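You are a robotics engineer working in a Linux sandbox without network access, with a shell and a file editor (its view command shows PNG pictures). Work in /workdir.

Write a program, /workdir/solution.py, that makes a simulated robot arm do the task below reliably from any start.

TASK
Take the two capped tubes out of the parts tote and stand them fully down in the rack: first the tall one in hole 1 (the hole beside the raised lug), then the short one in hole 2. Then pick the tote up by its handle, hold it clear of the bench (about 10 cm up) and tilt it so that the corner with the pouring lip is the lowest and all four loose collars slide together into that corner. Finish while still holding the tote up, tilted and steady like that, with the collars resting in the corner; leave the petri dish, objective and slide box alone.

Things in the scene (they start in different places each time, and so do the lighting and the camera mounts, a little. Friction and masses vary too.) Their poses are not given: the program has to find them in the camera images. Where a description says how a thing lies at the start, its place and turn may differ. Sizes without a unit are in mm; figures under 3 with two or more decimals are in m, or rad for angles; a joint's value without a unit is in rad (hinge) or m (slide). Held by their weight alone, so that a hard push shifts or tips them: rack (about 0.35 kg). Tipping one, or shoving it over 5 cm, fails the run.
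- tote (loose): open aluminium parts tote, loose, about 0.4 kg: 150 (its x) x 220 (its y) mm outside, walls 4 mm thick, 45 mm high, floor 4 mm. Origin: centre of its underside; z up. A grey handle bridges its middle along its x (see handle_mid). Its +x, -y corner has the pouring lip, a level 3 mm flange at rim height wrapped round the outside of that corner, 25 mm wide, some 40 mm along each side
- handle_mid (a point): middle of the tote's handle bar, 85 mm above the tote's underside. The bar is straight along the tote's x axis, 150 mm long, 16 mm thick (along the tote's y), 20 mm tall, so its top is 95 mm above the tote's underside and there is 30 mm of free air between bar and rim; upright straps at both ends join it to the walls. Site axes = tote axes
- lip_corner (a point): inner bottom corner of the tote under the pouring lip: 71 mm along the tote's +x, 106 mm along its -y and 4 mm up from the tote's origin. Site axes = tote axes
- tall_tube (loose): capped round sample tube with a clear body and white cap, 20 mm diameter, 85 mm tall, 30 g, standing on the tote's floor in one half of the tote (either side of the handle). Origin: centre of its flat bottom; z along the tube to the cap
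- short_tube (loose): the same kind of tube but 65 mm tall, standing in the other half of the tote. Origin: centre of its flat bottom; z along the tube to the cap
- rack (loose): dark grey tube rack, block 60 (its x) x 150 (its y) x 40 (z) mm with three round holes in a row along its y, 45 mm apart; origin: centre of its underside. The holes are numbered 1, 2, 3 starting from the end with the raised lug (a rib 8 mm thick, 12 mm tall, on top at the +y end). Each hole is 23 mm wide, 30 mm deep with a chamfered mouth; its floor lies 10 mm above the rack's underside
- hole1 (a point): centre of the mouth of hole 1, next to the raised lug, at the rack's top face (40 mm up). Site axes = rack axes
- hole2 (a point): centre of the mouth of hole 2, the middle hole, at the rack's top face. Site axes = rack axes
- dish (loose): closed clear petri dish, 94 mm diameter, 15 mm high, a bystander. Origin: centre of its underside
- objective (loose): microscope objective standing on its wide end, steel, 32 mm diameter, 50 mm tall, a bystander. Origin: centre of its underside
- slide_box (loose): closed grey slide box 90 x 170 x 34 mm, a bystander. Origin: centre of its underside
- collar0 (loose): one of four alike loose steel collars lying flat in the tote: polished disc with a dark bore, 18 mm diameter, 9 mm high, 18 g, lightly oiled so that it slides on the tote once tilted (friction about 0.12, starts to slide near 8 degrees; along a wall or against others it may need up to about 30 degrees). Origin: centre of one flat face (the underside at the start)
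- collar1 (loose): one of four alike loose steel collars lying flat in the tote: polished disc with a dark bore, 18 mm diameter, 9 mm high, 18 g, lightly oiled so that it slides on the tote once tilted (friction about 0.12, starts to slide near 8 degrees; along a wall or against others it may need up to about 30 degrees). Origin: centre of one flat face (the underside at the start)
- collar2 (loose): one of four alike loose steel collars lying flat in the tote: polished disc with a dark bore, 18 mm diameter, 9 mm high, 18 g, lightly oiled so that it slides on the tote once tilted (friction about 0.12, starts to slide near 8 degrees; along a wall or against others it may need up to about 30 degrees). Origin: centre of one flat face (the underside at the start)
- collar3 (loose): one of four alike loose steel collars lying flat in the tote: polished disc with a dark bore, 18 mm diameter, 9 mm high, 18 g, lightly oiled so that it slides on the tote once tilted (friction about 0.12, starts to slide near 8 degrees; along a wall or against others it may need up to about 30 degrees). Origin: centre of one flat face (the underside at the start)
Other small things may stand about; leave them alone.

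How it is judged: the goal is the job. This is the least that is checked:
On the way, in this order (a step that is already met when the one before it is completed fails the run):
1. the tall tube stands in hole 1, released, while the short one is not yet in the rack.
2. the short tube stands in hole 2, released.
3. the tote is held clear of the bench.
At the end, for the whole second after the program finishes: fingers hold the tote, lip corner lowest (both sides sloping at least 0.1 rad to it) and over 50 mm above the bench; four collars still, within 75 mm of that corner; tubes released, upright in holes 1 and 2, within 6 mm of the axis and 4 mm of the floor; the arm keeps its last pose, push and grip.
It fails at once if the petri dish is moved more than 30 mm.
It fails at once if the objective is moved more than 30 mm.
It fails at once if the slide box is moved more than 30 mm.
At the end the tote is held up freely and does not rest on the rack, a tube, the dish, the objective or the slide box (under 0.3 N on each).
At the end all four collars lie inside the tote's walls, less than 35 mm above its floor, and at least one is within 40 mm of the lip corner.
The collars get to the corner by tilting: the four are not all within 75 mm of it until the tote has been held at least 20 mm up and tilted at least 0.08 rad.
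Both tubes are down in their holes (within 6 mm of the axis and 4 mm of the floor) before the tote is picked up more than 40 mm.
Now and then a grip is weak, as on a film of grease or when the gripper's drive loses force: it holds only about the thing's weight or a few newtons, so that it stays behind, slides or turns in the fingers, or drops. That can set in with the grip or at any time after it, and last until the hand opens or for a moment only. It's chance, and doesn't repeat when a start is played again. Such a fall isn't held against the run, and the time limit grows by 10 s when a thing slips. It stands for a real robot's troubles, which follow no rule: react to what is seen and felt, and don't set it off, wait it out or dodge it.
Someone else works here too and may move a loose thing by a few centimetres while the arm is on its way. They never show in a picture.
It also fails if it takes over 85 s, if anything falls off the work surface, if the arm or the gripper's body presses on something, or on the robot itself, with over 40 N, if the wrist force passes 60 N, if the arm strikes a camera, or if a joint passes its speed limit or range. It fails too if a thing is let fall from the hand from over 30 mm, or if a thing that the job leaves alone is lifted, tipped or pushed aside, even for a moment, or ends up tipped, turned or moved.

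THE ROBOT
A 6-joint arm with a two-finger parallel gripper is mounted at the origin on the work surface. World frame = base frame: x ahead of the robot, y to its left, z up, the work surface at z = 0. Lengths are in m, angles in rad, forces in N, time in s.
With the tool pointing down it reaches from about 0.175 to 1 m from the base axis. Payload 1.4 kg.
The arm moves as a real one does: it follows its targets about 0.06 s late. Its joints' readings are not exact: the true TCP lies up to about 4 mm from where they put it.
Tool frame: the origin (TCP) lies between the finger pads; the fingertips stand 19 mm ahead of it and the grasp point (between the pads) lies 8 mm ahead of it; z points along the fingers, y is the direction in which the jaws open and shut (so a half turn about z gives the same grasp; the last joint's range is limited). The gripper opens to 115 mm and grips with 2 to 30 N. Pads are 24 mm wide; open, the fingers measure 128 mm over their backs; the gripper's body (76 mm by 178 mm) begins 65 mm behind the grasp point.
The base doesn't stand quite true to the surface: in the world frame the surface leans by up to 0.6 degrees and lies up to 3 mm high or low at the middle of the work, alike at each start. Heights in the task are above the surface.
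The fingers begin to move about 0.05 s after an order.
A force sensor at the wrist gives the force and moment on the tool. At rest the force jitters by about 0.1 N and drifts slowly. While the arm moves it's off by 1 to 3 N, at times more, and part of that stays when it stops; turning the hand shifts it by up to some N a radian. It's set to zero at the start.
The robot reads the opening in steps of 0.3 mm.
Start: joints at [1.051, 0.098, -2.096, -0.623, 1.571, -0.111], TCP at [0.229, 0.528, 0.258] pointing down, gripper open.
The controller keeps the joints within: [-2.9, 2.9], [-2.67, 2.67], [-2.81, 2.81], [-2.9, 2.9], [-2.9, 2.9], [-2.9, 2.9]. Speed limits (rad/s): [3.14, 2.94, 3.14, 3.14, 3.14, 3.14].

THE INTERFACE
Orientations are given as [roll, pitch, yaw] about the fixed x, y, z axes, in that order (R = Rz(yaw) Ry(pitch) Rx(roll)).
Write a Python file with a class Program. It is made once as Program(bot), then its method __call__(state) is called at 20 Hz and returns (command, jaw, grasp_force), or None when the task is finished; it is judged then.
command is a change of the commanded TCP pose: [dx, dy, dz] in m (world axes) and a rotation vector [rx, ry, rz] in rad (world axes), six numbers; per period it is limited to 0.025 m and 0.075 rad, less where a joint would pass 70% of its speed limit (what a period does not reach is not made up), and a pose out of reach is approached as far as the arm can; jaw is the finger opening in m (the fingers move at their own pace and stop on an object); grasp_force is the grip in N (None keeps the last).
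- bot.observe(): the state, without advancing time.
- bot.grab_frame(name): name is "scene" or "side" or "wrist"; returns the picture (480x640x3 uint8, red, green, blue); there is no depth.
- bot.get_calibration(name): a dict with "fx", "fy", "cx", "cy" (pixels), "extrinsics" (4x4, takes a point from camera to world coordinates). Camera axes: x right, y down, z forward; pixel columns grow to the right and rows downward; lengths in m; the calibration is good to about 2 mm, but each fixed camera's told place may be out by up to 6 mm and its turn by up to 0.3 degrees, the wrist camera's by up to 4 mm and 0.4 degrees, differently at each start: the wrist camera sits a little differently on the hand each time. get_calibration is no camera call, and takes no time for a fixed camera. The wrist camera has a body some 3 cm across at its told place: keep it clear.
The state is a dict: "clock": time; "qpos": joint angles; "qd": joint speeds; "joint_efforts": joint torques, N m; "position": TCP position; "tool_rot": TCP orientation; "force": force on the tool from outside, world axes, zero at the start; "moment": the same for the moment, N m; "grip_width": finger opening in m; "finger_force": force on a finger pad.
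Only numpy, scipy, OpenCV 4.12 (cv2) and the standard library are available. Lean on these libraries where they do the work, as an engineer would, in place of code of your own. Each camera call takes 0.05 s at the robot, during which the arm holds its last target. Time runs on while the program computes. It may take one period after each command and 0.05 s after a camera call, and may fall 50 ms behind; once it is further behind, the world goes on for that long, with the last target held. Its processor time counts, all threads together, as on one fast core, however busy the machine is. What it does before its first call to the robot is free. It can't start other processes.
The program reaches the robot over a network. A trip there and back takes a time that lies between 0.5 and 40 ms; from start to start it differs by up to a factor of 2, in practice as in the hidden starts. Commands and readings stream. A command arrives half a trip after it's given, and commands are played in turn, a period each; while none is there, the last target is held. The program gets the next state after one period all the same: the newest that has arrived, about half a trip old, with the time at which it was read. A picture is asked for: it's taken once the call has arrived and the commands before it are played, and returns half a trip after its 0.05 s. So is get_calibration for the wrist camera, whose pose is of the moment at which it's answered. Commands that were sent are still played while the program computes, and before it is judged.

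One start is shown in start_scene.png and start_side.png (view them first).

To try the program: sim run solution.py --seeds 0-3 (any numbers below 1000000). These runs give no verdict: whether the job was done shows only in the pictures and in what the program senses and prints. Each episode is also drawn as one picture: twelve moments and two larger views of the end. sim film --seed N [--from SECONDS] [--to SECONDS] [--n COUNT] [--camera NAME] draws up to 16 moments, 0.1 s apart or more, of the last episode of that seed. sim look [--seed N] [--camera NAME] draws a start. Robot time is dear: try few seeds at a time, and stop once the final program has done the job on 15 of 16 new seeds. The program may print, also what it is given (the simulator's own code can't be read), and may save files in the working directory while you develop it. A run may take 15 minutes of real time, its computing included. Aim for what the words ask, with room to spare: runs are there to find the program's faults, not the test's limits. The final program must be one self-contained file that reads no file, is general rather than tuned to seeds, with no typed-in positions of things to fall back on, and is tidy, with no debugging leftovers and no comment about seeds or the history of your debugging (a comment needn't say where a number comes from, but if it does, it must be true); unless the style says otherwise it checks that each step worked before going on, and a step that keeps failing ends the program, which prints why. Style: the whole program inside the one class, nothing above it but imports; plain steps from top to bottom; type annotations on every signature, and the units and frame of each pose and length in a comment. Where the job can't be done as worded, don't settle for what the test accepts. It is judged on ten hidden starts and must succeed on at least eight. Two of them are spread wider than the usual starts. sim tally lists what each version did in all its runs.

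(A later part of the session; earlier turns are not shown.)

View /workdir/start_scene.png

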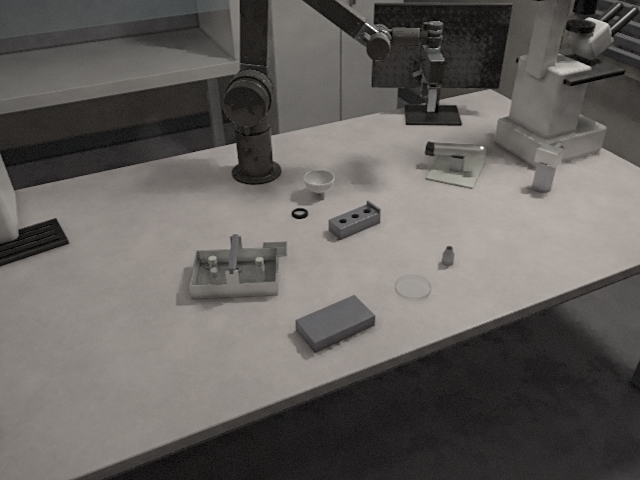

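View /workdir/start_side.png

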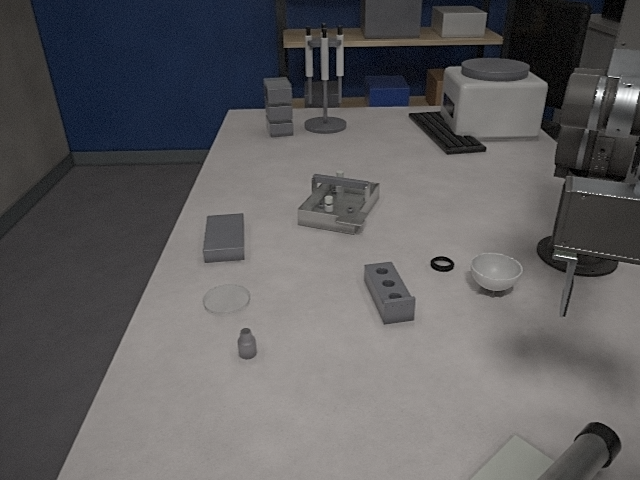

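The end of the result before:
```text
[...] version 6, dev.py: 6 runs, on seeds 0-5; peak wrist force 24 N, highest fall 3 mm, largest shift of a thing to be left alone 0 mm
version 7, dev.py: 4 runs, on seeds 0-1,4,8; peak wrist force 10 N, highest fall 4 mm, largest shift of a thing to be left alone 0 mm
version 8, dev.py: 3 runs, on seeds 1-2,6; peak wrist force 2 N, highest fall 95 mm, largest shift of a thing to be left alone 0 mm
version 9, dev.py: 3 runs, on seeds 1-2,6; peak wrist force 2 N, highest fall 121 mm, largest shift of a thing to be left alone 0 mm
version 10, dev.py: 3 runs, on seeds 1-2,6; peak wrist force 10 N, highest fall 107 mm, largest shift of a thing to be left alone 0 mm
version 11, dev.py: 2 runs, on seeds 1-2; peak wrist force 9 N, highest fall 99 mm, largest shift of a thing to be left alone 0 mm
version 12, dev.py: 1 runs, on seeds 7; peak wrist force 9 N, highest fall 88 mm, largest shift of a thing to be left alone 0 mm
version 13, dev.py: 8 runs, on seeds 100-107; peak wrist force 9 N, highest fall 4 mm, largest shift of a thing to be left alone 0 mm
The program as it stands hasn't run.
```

```bash
cd /workdir && sed -n 262,500p solution.py
```

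```bash
cd /workdir && sed -n 500,715p solution.py
```

```bash
cd /workdir && python3 -c "
import pickle,cv2,numpy as np
ims=[]
for f in ['d/r1799216176.45.pkl','d/r1799216211.61.pkl','d/r1799216215.56.pkl']:
    rec,tr=pickle.load(open(f,'rb')); w=[r for r in rec if r[0]=='wrist']; print(len(rec),[(r[0],round(r[3]['clock'],1)) for r in rec[-8:]])
    ims.append(np.vstack([w[-3][1][...,::-1],w[-1][1][...,::-1]]))
cv2.imwrite('m.png',np.hstack(ims))"
```

View /workdir/m.png

```text
            """
            foot = self._apply(self.rack, (0, tube.hole_y, self.HOLE_FLOOR + height))
            return self._pose(foot, (0, 0, heading)) @ self._pose((*nudge, 0)) @ np.linalg.inv(self.held)

        # Choose the hand's heading: clear of everything known, with the least turning.
        options = []
        for heading in self._yaw(self.goal) + np.arange(24) * np.pi / 12:
            seated = tube_at(0)
            if self._can_reach(seated, self.RELEASE_JAW, 2.2):
                options.append((np.abs(self._wrist(seated) - self._wrist(self.goal)).sum(), heading))
        if not options:
            raise self.Failed("there is no room for the hand at the hole")
        heading = min(options)[1]

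        # See the hole from straight above, then again with the tube just over it.
        self.grip = self.TUBE_GRIP
        over = self._apply(self.rack, (0, tube.hole_y, self.TRAVEL_Z))
        yield from self._move(self._above(over, self._yaw(tube_at(0)), 0.06, insist=True))
        far = yield from self._steady_look()
        self._measure_held_tube(tube, far)
        self._locate_rack(far)
        yield from self._move(tube_at(0.045), from_above=True)
        yield from self._settle()
        if self._holds_straight():  # a leaning hand hides the rack from here
            near = self._look("wrist")
            self._measure_held_tube(tube, near)
            self._hide_racked_tubes(near)
            support, rack = self._refine(self.rack_shape, near, self.rack)
            if support < 0.3 or self._fits_better_nearby(self.rack_shape, near, rack):
                raise self.Failed("the rack is no longer where it was seen")
            self.rack = self._fit(self.rack_shape, [far, near], rack, (0.002, 0.002, 0.002, 0, 0, 0.02), (4, 3, 2))

        # A light grip lets the chamfer swing the tube in. If it still sticks, try a little to each side.
        self.grip = self.LIGHT_GRIP
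        for nudge in 0.002 * np.array([(0, 0), (1, 0), (-1, 0), (0, 1), (0, -1), (2, 0), (-2, 0)]):  # tube frame
            yield from self._move(tube_at(0.036, nudge))
            yield from self._settle()
            for height, speed in ((0.024, 0.015), (0.005, 0.035), (-0.005, 0.012)):  # slow at mouth and floor
                if (yield from self._feel_to(tube_at(height, nudge), speed, 4.0)):
                    break
            left = self.state["position"][2] - tube_at(0)[2, 3]  # height of the foot over the hole's floor
            if left < 0.012:
                yield from self._let_go(self.RELEASE_JAW)
                return
        raise self.Failed("it does not go into the hole")

    def _holds_straight(self) -> bool:
        """Whether the held tube points along the fingers."""
        return self.held[2, 2] < -0.9

    def _measure_held_tube(self, tube: Tube, view: View) -> None:
        """Sees how far the tube has slid or turned between the pads, and masks it out of the picture."""
        shape, in_hand = self._make_tube(tube.length), self._seen_from(view.tool, view)
        depths = range(-2, 5) if self._holds_straight() else [0]
        score, held = self._match(shape, in_hand, [self.held], self._shifts(np.arange(-4, 4.1, 0.5), [0], depths))
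        turned = [self._pose(turn=(0, turn, 0)) @ self.held for turn in np.arange(-0.12, 0.13, 0.04)]
        slipped = self._match(shape, in_hand, turned, self._shifts(range(-4, 5), [0], range(-12, 30, 2)))
        if slipped[0] > score + 0.15:
            held = slipped[1]
        self.held = self._fit(shape, [in_hand], held, (0.0005, 0.0005, 0, 0, 0, 0), (2, 2))
        self._hide(view, self._apply(view.tool @ self.held, shape.edges[:, 0] * (1.2, 1.2, 1)))

    def _hide_racked_tubes(self, view: View) -> None:
        """Masks the tubes that stand in the rack out of the picture."""
        for tube in self.racked:
            rings = self._make_tube(tube.length).edges[:, 0] * (1.2, 1.2, 1) + (0, tube.hole_y, self.HOLE_FLOOR)
            self._hide(view, self._apply(self.rack, rings[rings[:, 2] > self.RACK_TOP - 0.005]))

    def _is_racked(self, tube: Tube) -> Steps:
        """Looks whether the tube stands fully down in its hole."""
        self.jaw = max(self.jaw, self.RELEASE_JAW)
        yield from self._rise(0.15)
        hole = self._apply(self.rack, (0, tube.hole_y, self.HOLE_FLOOR))
        if np.linalg.norm(self.goal[:2, 3] - hole[:2]) > 0.01 or self.goal[2, 2] > -0.98:
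            yield from self._move(self._above(np.r_[hole[:2], 0.15], self._yaw(self.goal)))
        self.jaw = 0.06
        view = yield from self._steady_look()
        return self._standing_at(tube, view, hole) is not None

    def _standing_at(self, tube: Tube, view: View, foot: np.ndarray) -> Optional[np.ndarray]:
        """The tube's exact pose if it stands within a few mm of the world point foot."""
        shape, near = self._make_tube(tube.length), np.arange(-4, 4.1, 0.5)
        shape = shape._replace(edges=shape.edges[shape.edges[:, 0, 2] > 0.04])
        score, pose = self._match(shape, view, [self._pose(foot)], self._shifts(near, near, [0]))
        pose = self._fit(shape, [view], pose, (0.001, 0.001, 0, 0, 0, 0), (2, 2))
        return pose if score > 0.28 and not self._fits_better_nearby(shape, view, pose) else None

    # ---------------------------------------------------------------- the tote

    def _pour(self) -> Steps:
        """Lifts and tilts the tote; returns whether the collars came to rest in the lip corner."""
        grasp = yield from self._take_tote()
        return (yield from self._carry(self._lift_and_tilt(grasp), grasp))

    def _take_tote(self) -> Steps:
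        """Grips the middle of the handle, if it can with the camera on the lip's side; returns the TCP pose."""
        self.jaw = 0.055
        for attempt in range(3):
            over = self._apply(self.tote, (0, 0, 0.14))
            yield from self._move(self._above(over, self._yaw(self.tote), insist=attempt == 0), from_above=True)
            yield from self._settle()
            view = self._look("wrist")
            self._locate_tote(view)
            self.tote = self._right_way_round(self.tote_shape, view, self.tote)
            if np.linalg.norm(self._apply(self.tote, (0, 0, 0.14)) - over) < 0.008:
                grasp = self._above(self._apply(self.tote, self.HANDLE_MID - (0, 0, 0.003)), self._yaw(self.tote))
                yield from self._descend(grasp)
                yield from self._take(self.tote, 0.016, self.TOTE_GRIP)
                return grasp
        raise self.Failed("the tote does not stay in one place")

    def _lift_and_tilt(self, grasp: np.ndarray) -> Steps:
        """Raises the tote from the TCP pose grasp and tilts it; returns whether the collars rest in the corner."""
        def tilted(bearing: float) -> np.ndarray:
            """The TCP pose at which the tote slopes down toward this direction, an angle from its x."""
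            axis = self.tote[:3, :3] @ (-np.sin(bearing), np.cos(bearing), 0)
            pose = self._pose(turn=self.POUR_TILT * axis) @ grasp
            pose[:3, 3] = grasp[:3, 3] + (0, 0, 0.165)  # world axes; the lowest corner stays about 0.11 up
            return pose

        yield from self._move(self._pose((0, 0, 0.11)) @ grasp, 0.18)
        self._look_at_held_tote()
        for bearings in ([-0.785], [-1.2, -0.4, -0.785], [-0.3, -1.3, -0.785]):  # the later ones rock it
            for bearing in bearings:
                yield from self._move(tilted(bearing), 0.15, 0.5)
            before = None
            for _ in range(3):
                yield from self._wait(0.35)
                collars = self._collars_in_corner(self._look_at_held_tote())
                if len(collars) == 4 and before is not None and len(before) == 4:
                    if np.linalg.norm(collars[:, None] - before, axis=2).min(1).max() < 0.002:
                        return True
                before = collars
        return False

    def _look_at_held_tote(self) -> View:
        """Checks that the tote still sits in the fingers as it was taken; returns a view in its frame."""
        view = self._look("wrist")
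        view = self._seen_from(view.tool, view)
        turned = [self._pose(turn=(0, turn, 0)) @ self.held for turn in np.arange(-0.3, 0.31, 0.02)]
        held = self._match(self.tote_shape, view, turned, self._shifts((-2, 0, 2), (-1, 1), range(-2, 23, 3)))[1]
        held = self._fit(self.tote_shape, [view], held, (0.001, 0.001, 0.001, 0.005, 0.01, 0.005))
        slid, swung = (held - self.held)[2, 3], abs((held - self.held)[0, 2])  # along the tool's z, about its y
        if slid > 0.008 or swung > 0.1 or self._agreement(self.tote_shape, view, held) < 0.22:
            raise self.Failed("it has slid or turned in the fingers")
        return self._seen_from(held, view)

    def _collars_in_corner(self, view: View) -> np.ndarray:
        """The places of the collars near the lip corner; the view and the places are in the tote frame."""
        found = self._search(self.collar_shape, [view], (0.03, -0.065, self.TOTE_FLOOR), (0.035, 0.035), 0.0008, count=4)
        places = np.array([pose[:3, 3] for score, pose in found if score > 0.38]).reshape(-1, 3)
        return places[np.linalg.norm(places - self.LIP_CORNER, axis=1) < 0.070]

    # ---------------------------------------------------------------- gripping

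    def _descend(self, grasp: np.ndarray) -> Steps:
        """Lines the open fingers up over the TCP pose grasp, then feels its way down to it."""
        lined_up = grasp.copy()
        lined_up[2, 3] = self.goal[2, 3] - 0.005
        yield from self._move(lined_up)
        if (yield from self._feel_to(self._pose((0, 0, 0.006)) @ grasp, 0.05, 5.0)):
            raise self.Failed("the fingers met something on the way down")
        yield from self._feel_to(grasp, 0.015, 5.0)
        yield from self._settle()

    def _take(self, pose: np.ndarray, width: float, force: float) -> Steps:
        """Shuts the jaws on a thing of this width that is at this pose."""
        opening = self.jaw
        self.jaw, self.grip = 0.0, force
        yield from self._wait(0.25)
        for _ in range(15):
            before = self.state["grip_width"]
            yield from self._wait(0.1)
            if abs(self.state["grip_width"] - before) < 0.0005:
                break
        closed = self.state["grip_width"]
        if abs(closed - width) > 0.003:
            yield from self._let_go(opening)
            raise self.Failed(f"the jaws shut to {1000 * closed:.0f} mm instead of {1000 * width:.0f} mm")
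        self.held = np.linalg.inv(self._tool()) @ pose

    def _carry(self, steps: Steps, grasp: np.ndarray) -> Steps:
        """Runs steps with a thing in the hand; if the grip fails, sets it back down at the TCP pose grasp."""
        try:
            while self.state["finger_force"] > 0.4 * self.grip:
                yield next(steps)
            raise self.Failed("the grip has gone weak")
        except StopIteration as end:
            return end.value
        except self.Failed:
            if self.held is not None:
                yield from self._move(self._pose((0, 0, min(self.goal[2, 3] - grasp[2, 3], 0.035))) @ grasp, 0.2, 0.8)
                yield from self._feel_to(grasp, 0.03, 7.0)
                yield from self._let_go(0.045)
            raise

    def _let_go(self, jaw: float) -> Steps:
        """Opens the fingers to this width and waits for them."""
        self.jaw, self.held, self.left_at = jaw, None, self.goal[:3, 3]
        for _ in range(20):
            yield self._step(self.goal)
            if self.state["grip_width"] > jaw - 0.004:
                return

    # ---------------------------------------------------------------- moving

    def _step(self, goal: np.ndarray) -> Command:
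        """The command that takes the TCP on to the pose goal; fails if the held thing is gone."""
        if self.held is not None and self.state["grip_width"] < 0.012:
            self.held, self.left_at = None, self.state["position"]
            raise self.Failed("it slipped out of the fingers")
        turn = Rotation.from_matrix(goal[:3, :3] @ self.goal[:3, :3].T).as_rotvec()
        command = np.r_[goal[:3, 3] - self.goal[:3, 3], turn]
        self.goal = goal
        return command, self.jaw, self.grip

    def _wait(self, time: float) -> Steps:
        for _ in range(round(time / self.PERIOD)):
            yield self._step(self.goal)

    def _move(self, end: np.ndarray, speed: float = 0.48, turn_speed: float = 1.4, from_above: bool = False) -> Steps:
        """Goes smoothly to the TCP pose end; the speeds are peak values in m/s and rad/s.

        With from_above, the path keeps its height until it is nearly over the end.
        """
        start = self.goal
        distance = np.linalg.norm(end[:3, 3] - start[:3, 3])
        wrist = self._wrist(end) - self._wrist(start)
        swing = self._bearing(end[:3, 3]) - self._bearing(start[:3, 3])
        turn = np.linalg.norm(wrist + (0, 0, swing)) + min(abs(swing), np.linalg.norm(wrist[:2]))
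        time = 1.65 * max(distance / speed, turn / turn_speed, abs(swing) / 1.5, np.abs(wrist).max() / 2.0)
        count = int(max(time, 0.3 + 1.8 * np.sqrt(distance)) / self.PERIOD) + 1
        sinking = from_above and end[2, 3] < start[2, 3]
        span = min(count, 20)
        last = count + span // 3 if sinking else count
        for index in range(1, last + 1):
            pose = self._between(start, end, self._ease(index / count))
            if sinking:
                pose[2, 3] = end[2, 3] + (start[2, 3] - end[2, 3]) * self._ease((last - index) / span)
```

```text
                pose[2, 3] = end[2, 3] + (start[2, 3] - end[2, 3]) * self._ease((last - index) / span)
            yield self._step(pose)

    def _feel_to(self, end: np.ndarray, speed: float, limit: float) -> Steps:
        """Goes steadily to the TCP pose end; returns True if a force over limit stopped it."""
        start, rest = self.goal, self.state["force"]
        count = int(np.linalg.norm(end[:3, 3] - start[:3, 3]) / speed / self.PERIOD) + 1
        for index in range(1, count + 1):
            yield self._step(self._between(start, end, index / count))
            if np.linalg.norm(self.state["force"] - rest) > limit:
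                yield self._step(self._pose((0, 0, 0.15 * speed)) @ self.goal)
                yield from self._wait(0.1)
                return True
        return False

    def _rise(self, height: float = TRAVEL_Z, watch: bool = True) -> Steps:
        """Goes straight up until the TCP is at least at this world z; unless watch, a drop does not end it."""
        while self.goal[2, 3] < height - 0.001:
            try:
                yield from self._move(self._pose((0, 0, height - self.goal[2, 3])) @ self.goal, 0.25)
            except self.Failed:
                if watch:
                    raise

    def _settle(self) -> Steps:
        """Waits until the arm has caught up with its goal and stopped swinging."""
        for _ in range(20):
            before = self.state["position"]
            yield self._step(self.goal)
            now = self.state["position"]
            if np.linalg.norm(now - self.goal[:3, 3]) < 0.0012 and np.linalg.norm(now - before) < 0.0004:
                return

    def _steady_look(self) -> Steps:
        """Lets the arm come to rest, then returns a wrist view."""
        yield from self._wait(0.15)
        return self._look("wrist")

    def _above(self, point: np.ndarray, yaw: float, back: float = 0.0, insist: bool = False) -> np.ndarray:
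        """A TCP pose pointing down at a world point, set back along the tool's x.

        Of the two equal grasps, yaw and yaw + pi, it takes one that leaves the last joint
        well inside its range: yaw if it is to insist, else the one that needs less turning.
        """
        def cost(pose: np.ndarray) -> float:
            twist = self._wrist(pose)[2]
            turn = abs(twist - self._wrist(self.goal)[2])
            return turn + 100 * (abs(twist) > (2.65 if turn < 0.5 else 2.4))

        first, second = (self._pose(point, (0, 0, angle)) @ self._pose((-back, 0, 0), (np.pi, 0, 0))
                         for angle in (yaw, yaw + np.pi))
        return first if cost(first) <= cost(second) + 10 * insist else second

    def _can_reach(self, pose: np.ndarray, jaw: float, most_twist: float) -> bool:
        """Whether the wrist allows this TCP pose, and the arm can come down to it past the tote and rack."""
        pitch, _, twist = self._wrist(pose)
        plane = self._pose(self._apply(pose, (0, 0, -0.193)), (0, 0, self._bearing(pose[:3, 3])))
        joint4 = plane @ self._pose(turn=(0, pitch, 0)) @ self._pose((-0.168, 0, 0))  # sinks as the hand points outward
        if abs(twist) > most_twist or joint4[2, 3] < 0.105:
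            return False
        half = 500 * jaw  # mm, as are the boxes of the fingers, body, camera and wrist, tool frame
        boxes = [((-12, half, -25), (12, half + 9, 19)), ((-12, -half - 9, -25), (12, -half, 19)),
                 ((-12, half, -57), (12, half + 16, -25)), ((-12, -half - 16, -57), (12, -half, -25)),
                 ((-38, -89, -130), (38, 89, -57)), ((40, -20, -150), (92, 20, -110)),
                 ((-50, -50, -240), (50, 50, -130))]
        arm = np.vstack([self._apply(pose, self._fill(*box)) for box in boxes]
                        + [self._apply(joint4, self._fill((-55, -120, -55), (168, 55, 55)))])
        in_rack = [(np.array([0, tube.hole_y, self.HOLE_FLOOR]), tube) for tube in self.racked]
        in_tote = [(foot, tube) for tube, foot in self.feet.items()]
        for frame, shape, standing in ((self.rack, self.rack_shape, in_rack), (self.tote, self.tote_shape, in_tote)):
            points = self._apply(np.linalg.inv(frame), arm)
            tubes = [(foot - (0.01, 0.01, 0), foot + (0.01, 0.01, tube.length)) for foot, tube in standing]
            for low, high in [*shape.solids, *tubes]:
                if np.any((points[:, :2] > low[:2] - 0.004).all(1) & (points < high + (0.004, 0.004, 0.001)).all(1)):
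                    return False
        return True

    # ---------------------------------------------------------------- seeing

    def _look(self, name: str) -> View:
        """Takes a picture with the named camera."""
        rgb = self.bot.grab_frame(name)
        told = self.bot.get_calibration(name)
        self.state = self.bot.observe()
        return self._make_view(name, rgb, told)

    def _fixed_views(self) -> list[View]:
        return [self._look("scene"), self._look("side")]

    def _make_view(self, name: str, rgb: np.ndarray, told: dict) -> View:
        """Prepares a picture for matching; a wrist view gets the measured mount and a mask of the hand."""
        lens = np.array([[told["fx"], 0, told["cx"]], [0, told["fy"], told["cy"]], [0, 0, 1]])
        mix = np.array([[0.33, 0.34, 0.33], [0.8, -0.8, 0], [0.4, 0.4, -0.8]])
        image = cv2.transform(np.log(rgb.astype(np.float32) + 15), mix)
        image[..., 1:] = cv2.GaussianBlur(image[..., 1:], (0, 0), 1.0)
        image[..., 0] -= np.median(image[:280:4, ::4, 0])
        clear = np.ones(rgb.shape[:2], np.float32)
        view = self.View(cv2.GaussianBlur(image, (0, 0), 0.7), clear, lens, np.array(told["extrinsics"]), self._tool())
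        if name != "wrist":
            return view
        tool = view.camera @ np.linalg.inv(self.told_mount)
        view = view._replace(camera=tool @ self.true_mount, tool=tool)
        half = self.state["grip_width"] / 2
        for side in (-1, 1):
            finger = [(x, side * (half + y), z) for x in (-0.013, 0.013)  # tool frame
                      for y, z in ((-0.001, 0.02), (0.007, 0.02), (-0.001, -0.06), (0.017, -0.06))]
            self._hide(view, self._apply(view.tool, finger))
        clear[390:] = 0
        return view

    def _hide(self, view: View, points: np.ndarray) -> None:
        """Marks the part of the picture that the hull of these world points covers as not clear."""
        cv2.fillConvexPoly(view.clear, cv2.convexHull(self._project(view, points).astype(np.int32)), 0)

    def _seen_from(self, pose: np.ndarray, view: View) -> View:
        """The same picture, with the frame of the thing at this pose in place of the world frame."""
        inverse = np.linalg.inv(pose)
        return view._replace(camera=inverse @ view.camera, tool=inverse @ view.tool)

    def _calibrate_wrist_camera(self) -> None:
        """Finds where the wrist camera really sits from where it shows the finger pads."""
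        told = self.bot.get_calibration("wrist")["extrinsics"]
        self.told_mount = self.true_mount = np.linalg.inv(self._tool()) @ told
        view = self._look("wrist")
        view = self._seen_from(view.tool, view)._replace(clear=np.ones_like(view.clear))
        half = 500 * self.state["grip_width"]  # mm, as are the pads' edges, tool frame
        edges = np.vstack([self._path((9, y, 18), (-10.5, y, 18), (-10.5, y, -20)) for y in (-half, half)])
        pads = self.Shape(edges, edges, np.empty((0, 2, 3)))
        pose = self._fit(pads, [view], np.eye(4), (0.003, 0.003, 0.003, 0.002, 0.002, 0.002), (14, 8, 4, 2))
        self.true_mount = np.linalg.inv(pose) @ self.told_mount

    def _find_on_bench(self, shape: Shape, views: list[View], wrong: Optional[np.ndarray] = None) -> np.ndarray:
        """Searches the bench in front of the robot; returns the thing's rough pose, if possible not the pose wrong."""
        matches = self._search(shape, views, (0.52, 0, 0), (0.32, 0.50), 0.004, np.arange(60) * np.pi / 30, count=2)
        repeated = wrong is not None and np.linalg.norm((matches[0][1] - wrong)[:2, 3]) < 0.02
        return matches[int(repeated)][1]

    def _locate_tote(self, view: View) -> None:
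        """Updates the tote's pose from a wrist view; if it is not there, the fixed cameras give a new guess."""
        pose = self._locate(self.tote_shape, view, self.tote)
        if pose is None:
            self.tote = self._find_on_bench(self.tote_shape, self._fixed_views(), self.tote)
            raise self.Failed("the tote is not where it was expected")
        self.tote = pose

    def _locate_rack(self, view: View) -> None:
        """Updates the rack's pose from a wrist view; if it is not there, the fixed cameras give a new guess."""
        self._hide_racked_tubes(view)
        pose = self._locate(self.rack_shape, view, self.rack)
        if pose is None:
            pose = self._find_on_bench(self.rack_shape, self._fixed_views(), self.rack)
            same_way = np.cos(self._yaw(pose) - self._yaw(self.rack)) > 0
            self.rack = pose if same_way else pose @ self._pose(turn=(0, 0, np.pi))
            raise self.Failed("the rack is not where it was expected")
        self.rack = pose

    def _locate(self, shape: Shape, view: View, guess: np.ndarray) -> Optional[np.ndarray]:
        """The exact pose of the tote or rack, if it stands within some cm of the pose guess."""
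        support, pose = self._refine(shape, view, guess)
        if support < 0.52:
            yaws = self._yaw(guess) + np.arange(-0.45, 0.46, 0.045)
            rough = self._search(shape, [view], guess[:3, 3], (0.075, 0.075), 0.002, yaws)[0][1]
            support, pose = max((support, pose), self._refine(shape, view, rough), key=lambda match: match[0])
        return pose if support > 0.31 else None

    def _refine(self, shape: Shape, view: View, guess: np.ndarray) -> tuple[float, np.ndarray]:
        """Support and exact pose of the tote or rack, which stands within a few mm of the pose guess."""
        turned = [guess @ self._pose(turn=(0, 0, yaw)) for yaw in np.arange(-0.03, 0.031, 0.015)]
        pose = self._match(shape, view, turned, self._shifts(range(-2, 3), range(-2, 3), (-3, 0, 3)))[1]
        pose = self._fit(shape, [view], pose, (0.002, 0.002, 0.002, 0, 0, 0.02))
        return self._agreement(shape, view, pose), pose

    def _agreement(self, shape: Shape, view: View, pose: np.ndarray) -> float:
        """The lesser support of the edges along x and along y: one kind alone also fits a thing that has slid."""
        along_x = np.abs(shape.edges[:, 1] - shape.edges[:, 0]).argmax(1) == 0
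        return min(self._support(shape._replace(edges=shape.edges[kind]), view, pose) for kind in (along_x, ~along_x))

    def _fits_better_nearby(self, shape: Shape, view: View, pose: np.ndarray) -> bool:
        """Whether the picture shows the thing pushed up to 35 mm away, rather than at this pose."""
        wide = np.arange(-35, 35.1, 1.25)
        here = self._match(shape, view, [pose], self._shifts((-1, 0, 1), (-1, 0, 1), [0]))[0]
        there = self._match(shape, view, [pose], self._shifts(wide, wide, [0]))[0]
        return there > here + 0.08

    def _right_way_round(self, shape: Shape, view: View, pose: np.ndarray) -> np.ndarray:
        """The pose, turned end for end if the picture shows the lip or lug at the other end."""
        other = pose @ self._pose(turn=(0, 0, np.pi))
        here, there = (self._support(shape._replace(edges=shape.mark), view, end) for end in (pose, other))
        return other if there > here + 0.1 else pose

    def _match(self, shape: Shape, view: View, poses: list[np.ndarray], shifts: np.ndarray) -> tuple[float, np.ndarray]:
        """Tries every pose with every shift (n x 3, world axes); returns the best score and pose."""
        edge_map = self._edge_map(view.image, view.clear, 0.010)
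        best = (-1.0, poses[0])
        for pose in poses:
            points, directions = self._visible(shape, view, pose)
            if len(points) < 10:
                continue
            along = np.subtract(*self._project(view, self._apply(pose, [points + 1e-4 * directions, points])))
            angles = 2 * np.arctan2(along[:, 1], along[:, 0])
            seen = self._sample(edge_map, self._project(view, self._apply(pose, points) + shifts[:, None]))
            scores = (seen[..., 0] * np.cos(angles) + seen[..., 1] * np.sin(angles)).mean(1)
            if scores.max() > best[0]:
                best = (float(scores.max()), self._pose(shifts[scores.argmax()]) @ pose)
        return best

    def _fill(self, low: Sequence[float], high: Sequence[float]) -> np.ndarray:
        """Points, in m, that fill a box whose opposite corners are given in mm."""
        return self._shifts(*(np.linspace(a, b, round(b - a) // 12 + 2) for a, b in zip(low, high)))

    @staticmethod
    def _shifts(xs: Sequence[float], ys: Sequence[float], zs: Sequence[float]) -> np.ndarray:
        """All combinations of x, y and z given in mm, as n x 3 in m."""
        return np.stack(np.meshgrid(xs, ys, zs), -1).reshape(-1, 3) / 1000

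    @staticmethod
```

```text
26 [('wrist', 47.4), ('wrist', 48.0), ('wrist', 51.8), ('wrist', 52.4), ('wrist', 53.0), ('wrist', 57.5), ('wrist', 58.1), ('wrist', 58.8)]
26 [('wrist', 49.4), ('wrist', 50.0), ('wrist', 54.3), ('wrist', 54.9), ('wrist', 55.6), ('wrist', 60.6), ('wrist', 61.3), ('wrist', 61.9)]
26 [('wrist', 48.2), ('wrist', 48.9), ('wrist', 53.1), ('wrist', 53.7), ('wrist', 54.3), ('wrist', 59.3), ('wrist', 60.0), ('wrist', 60.6)]
```

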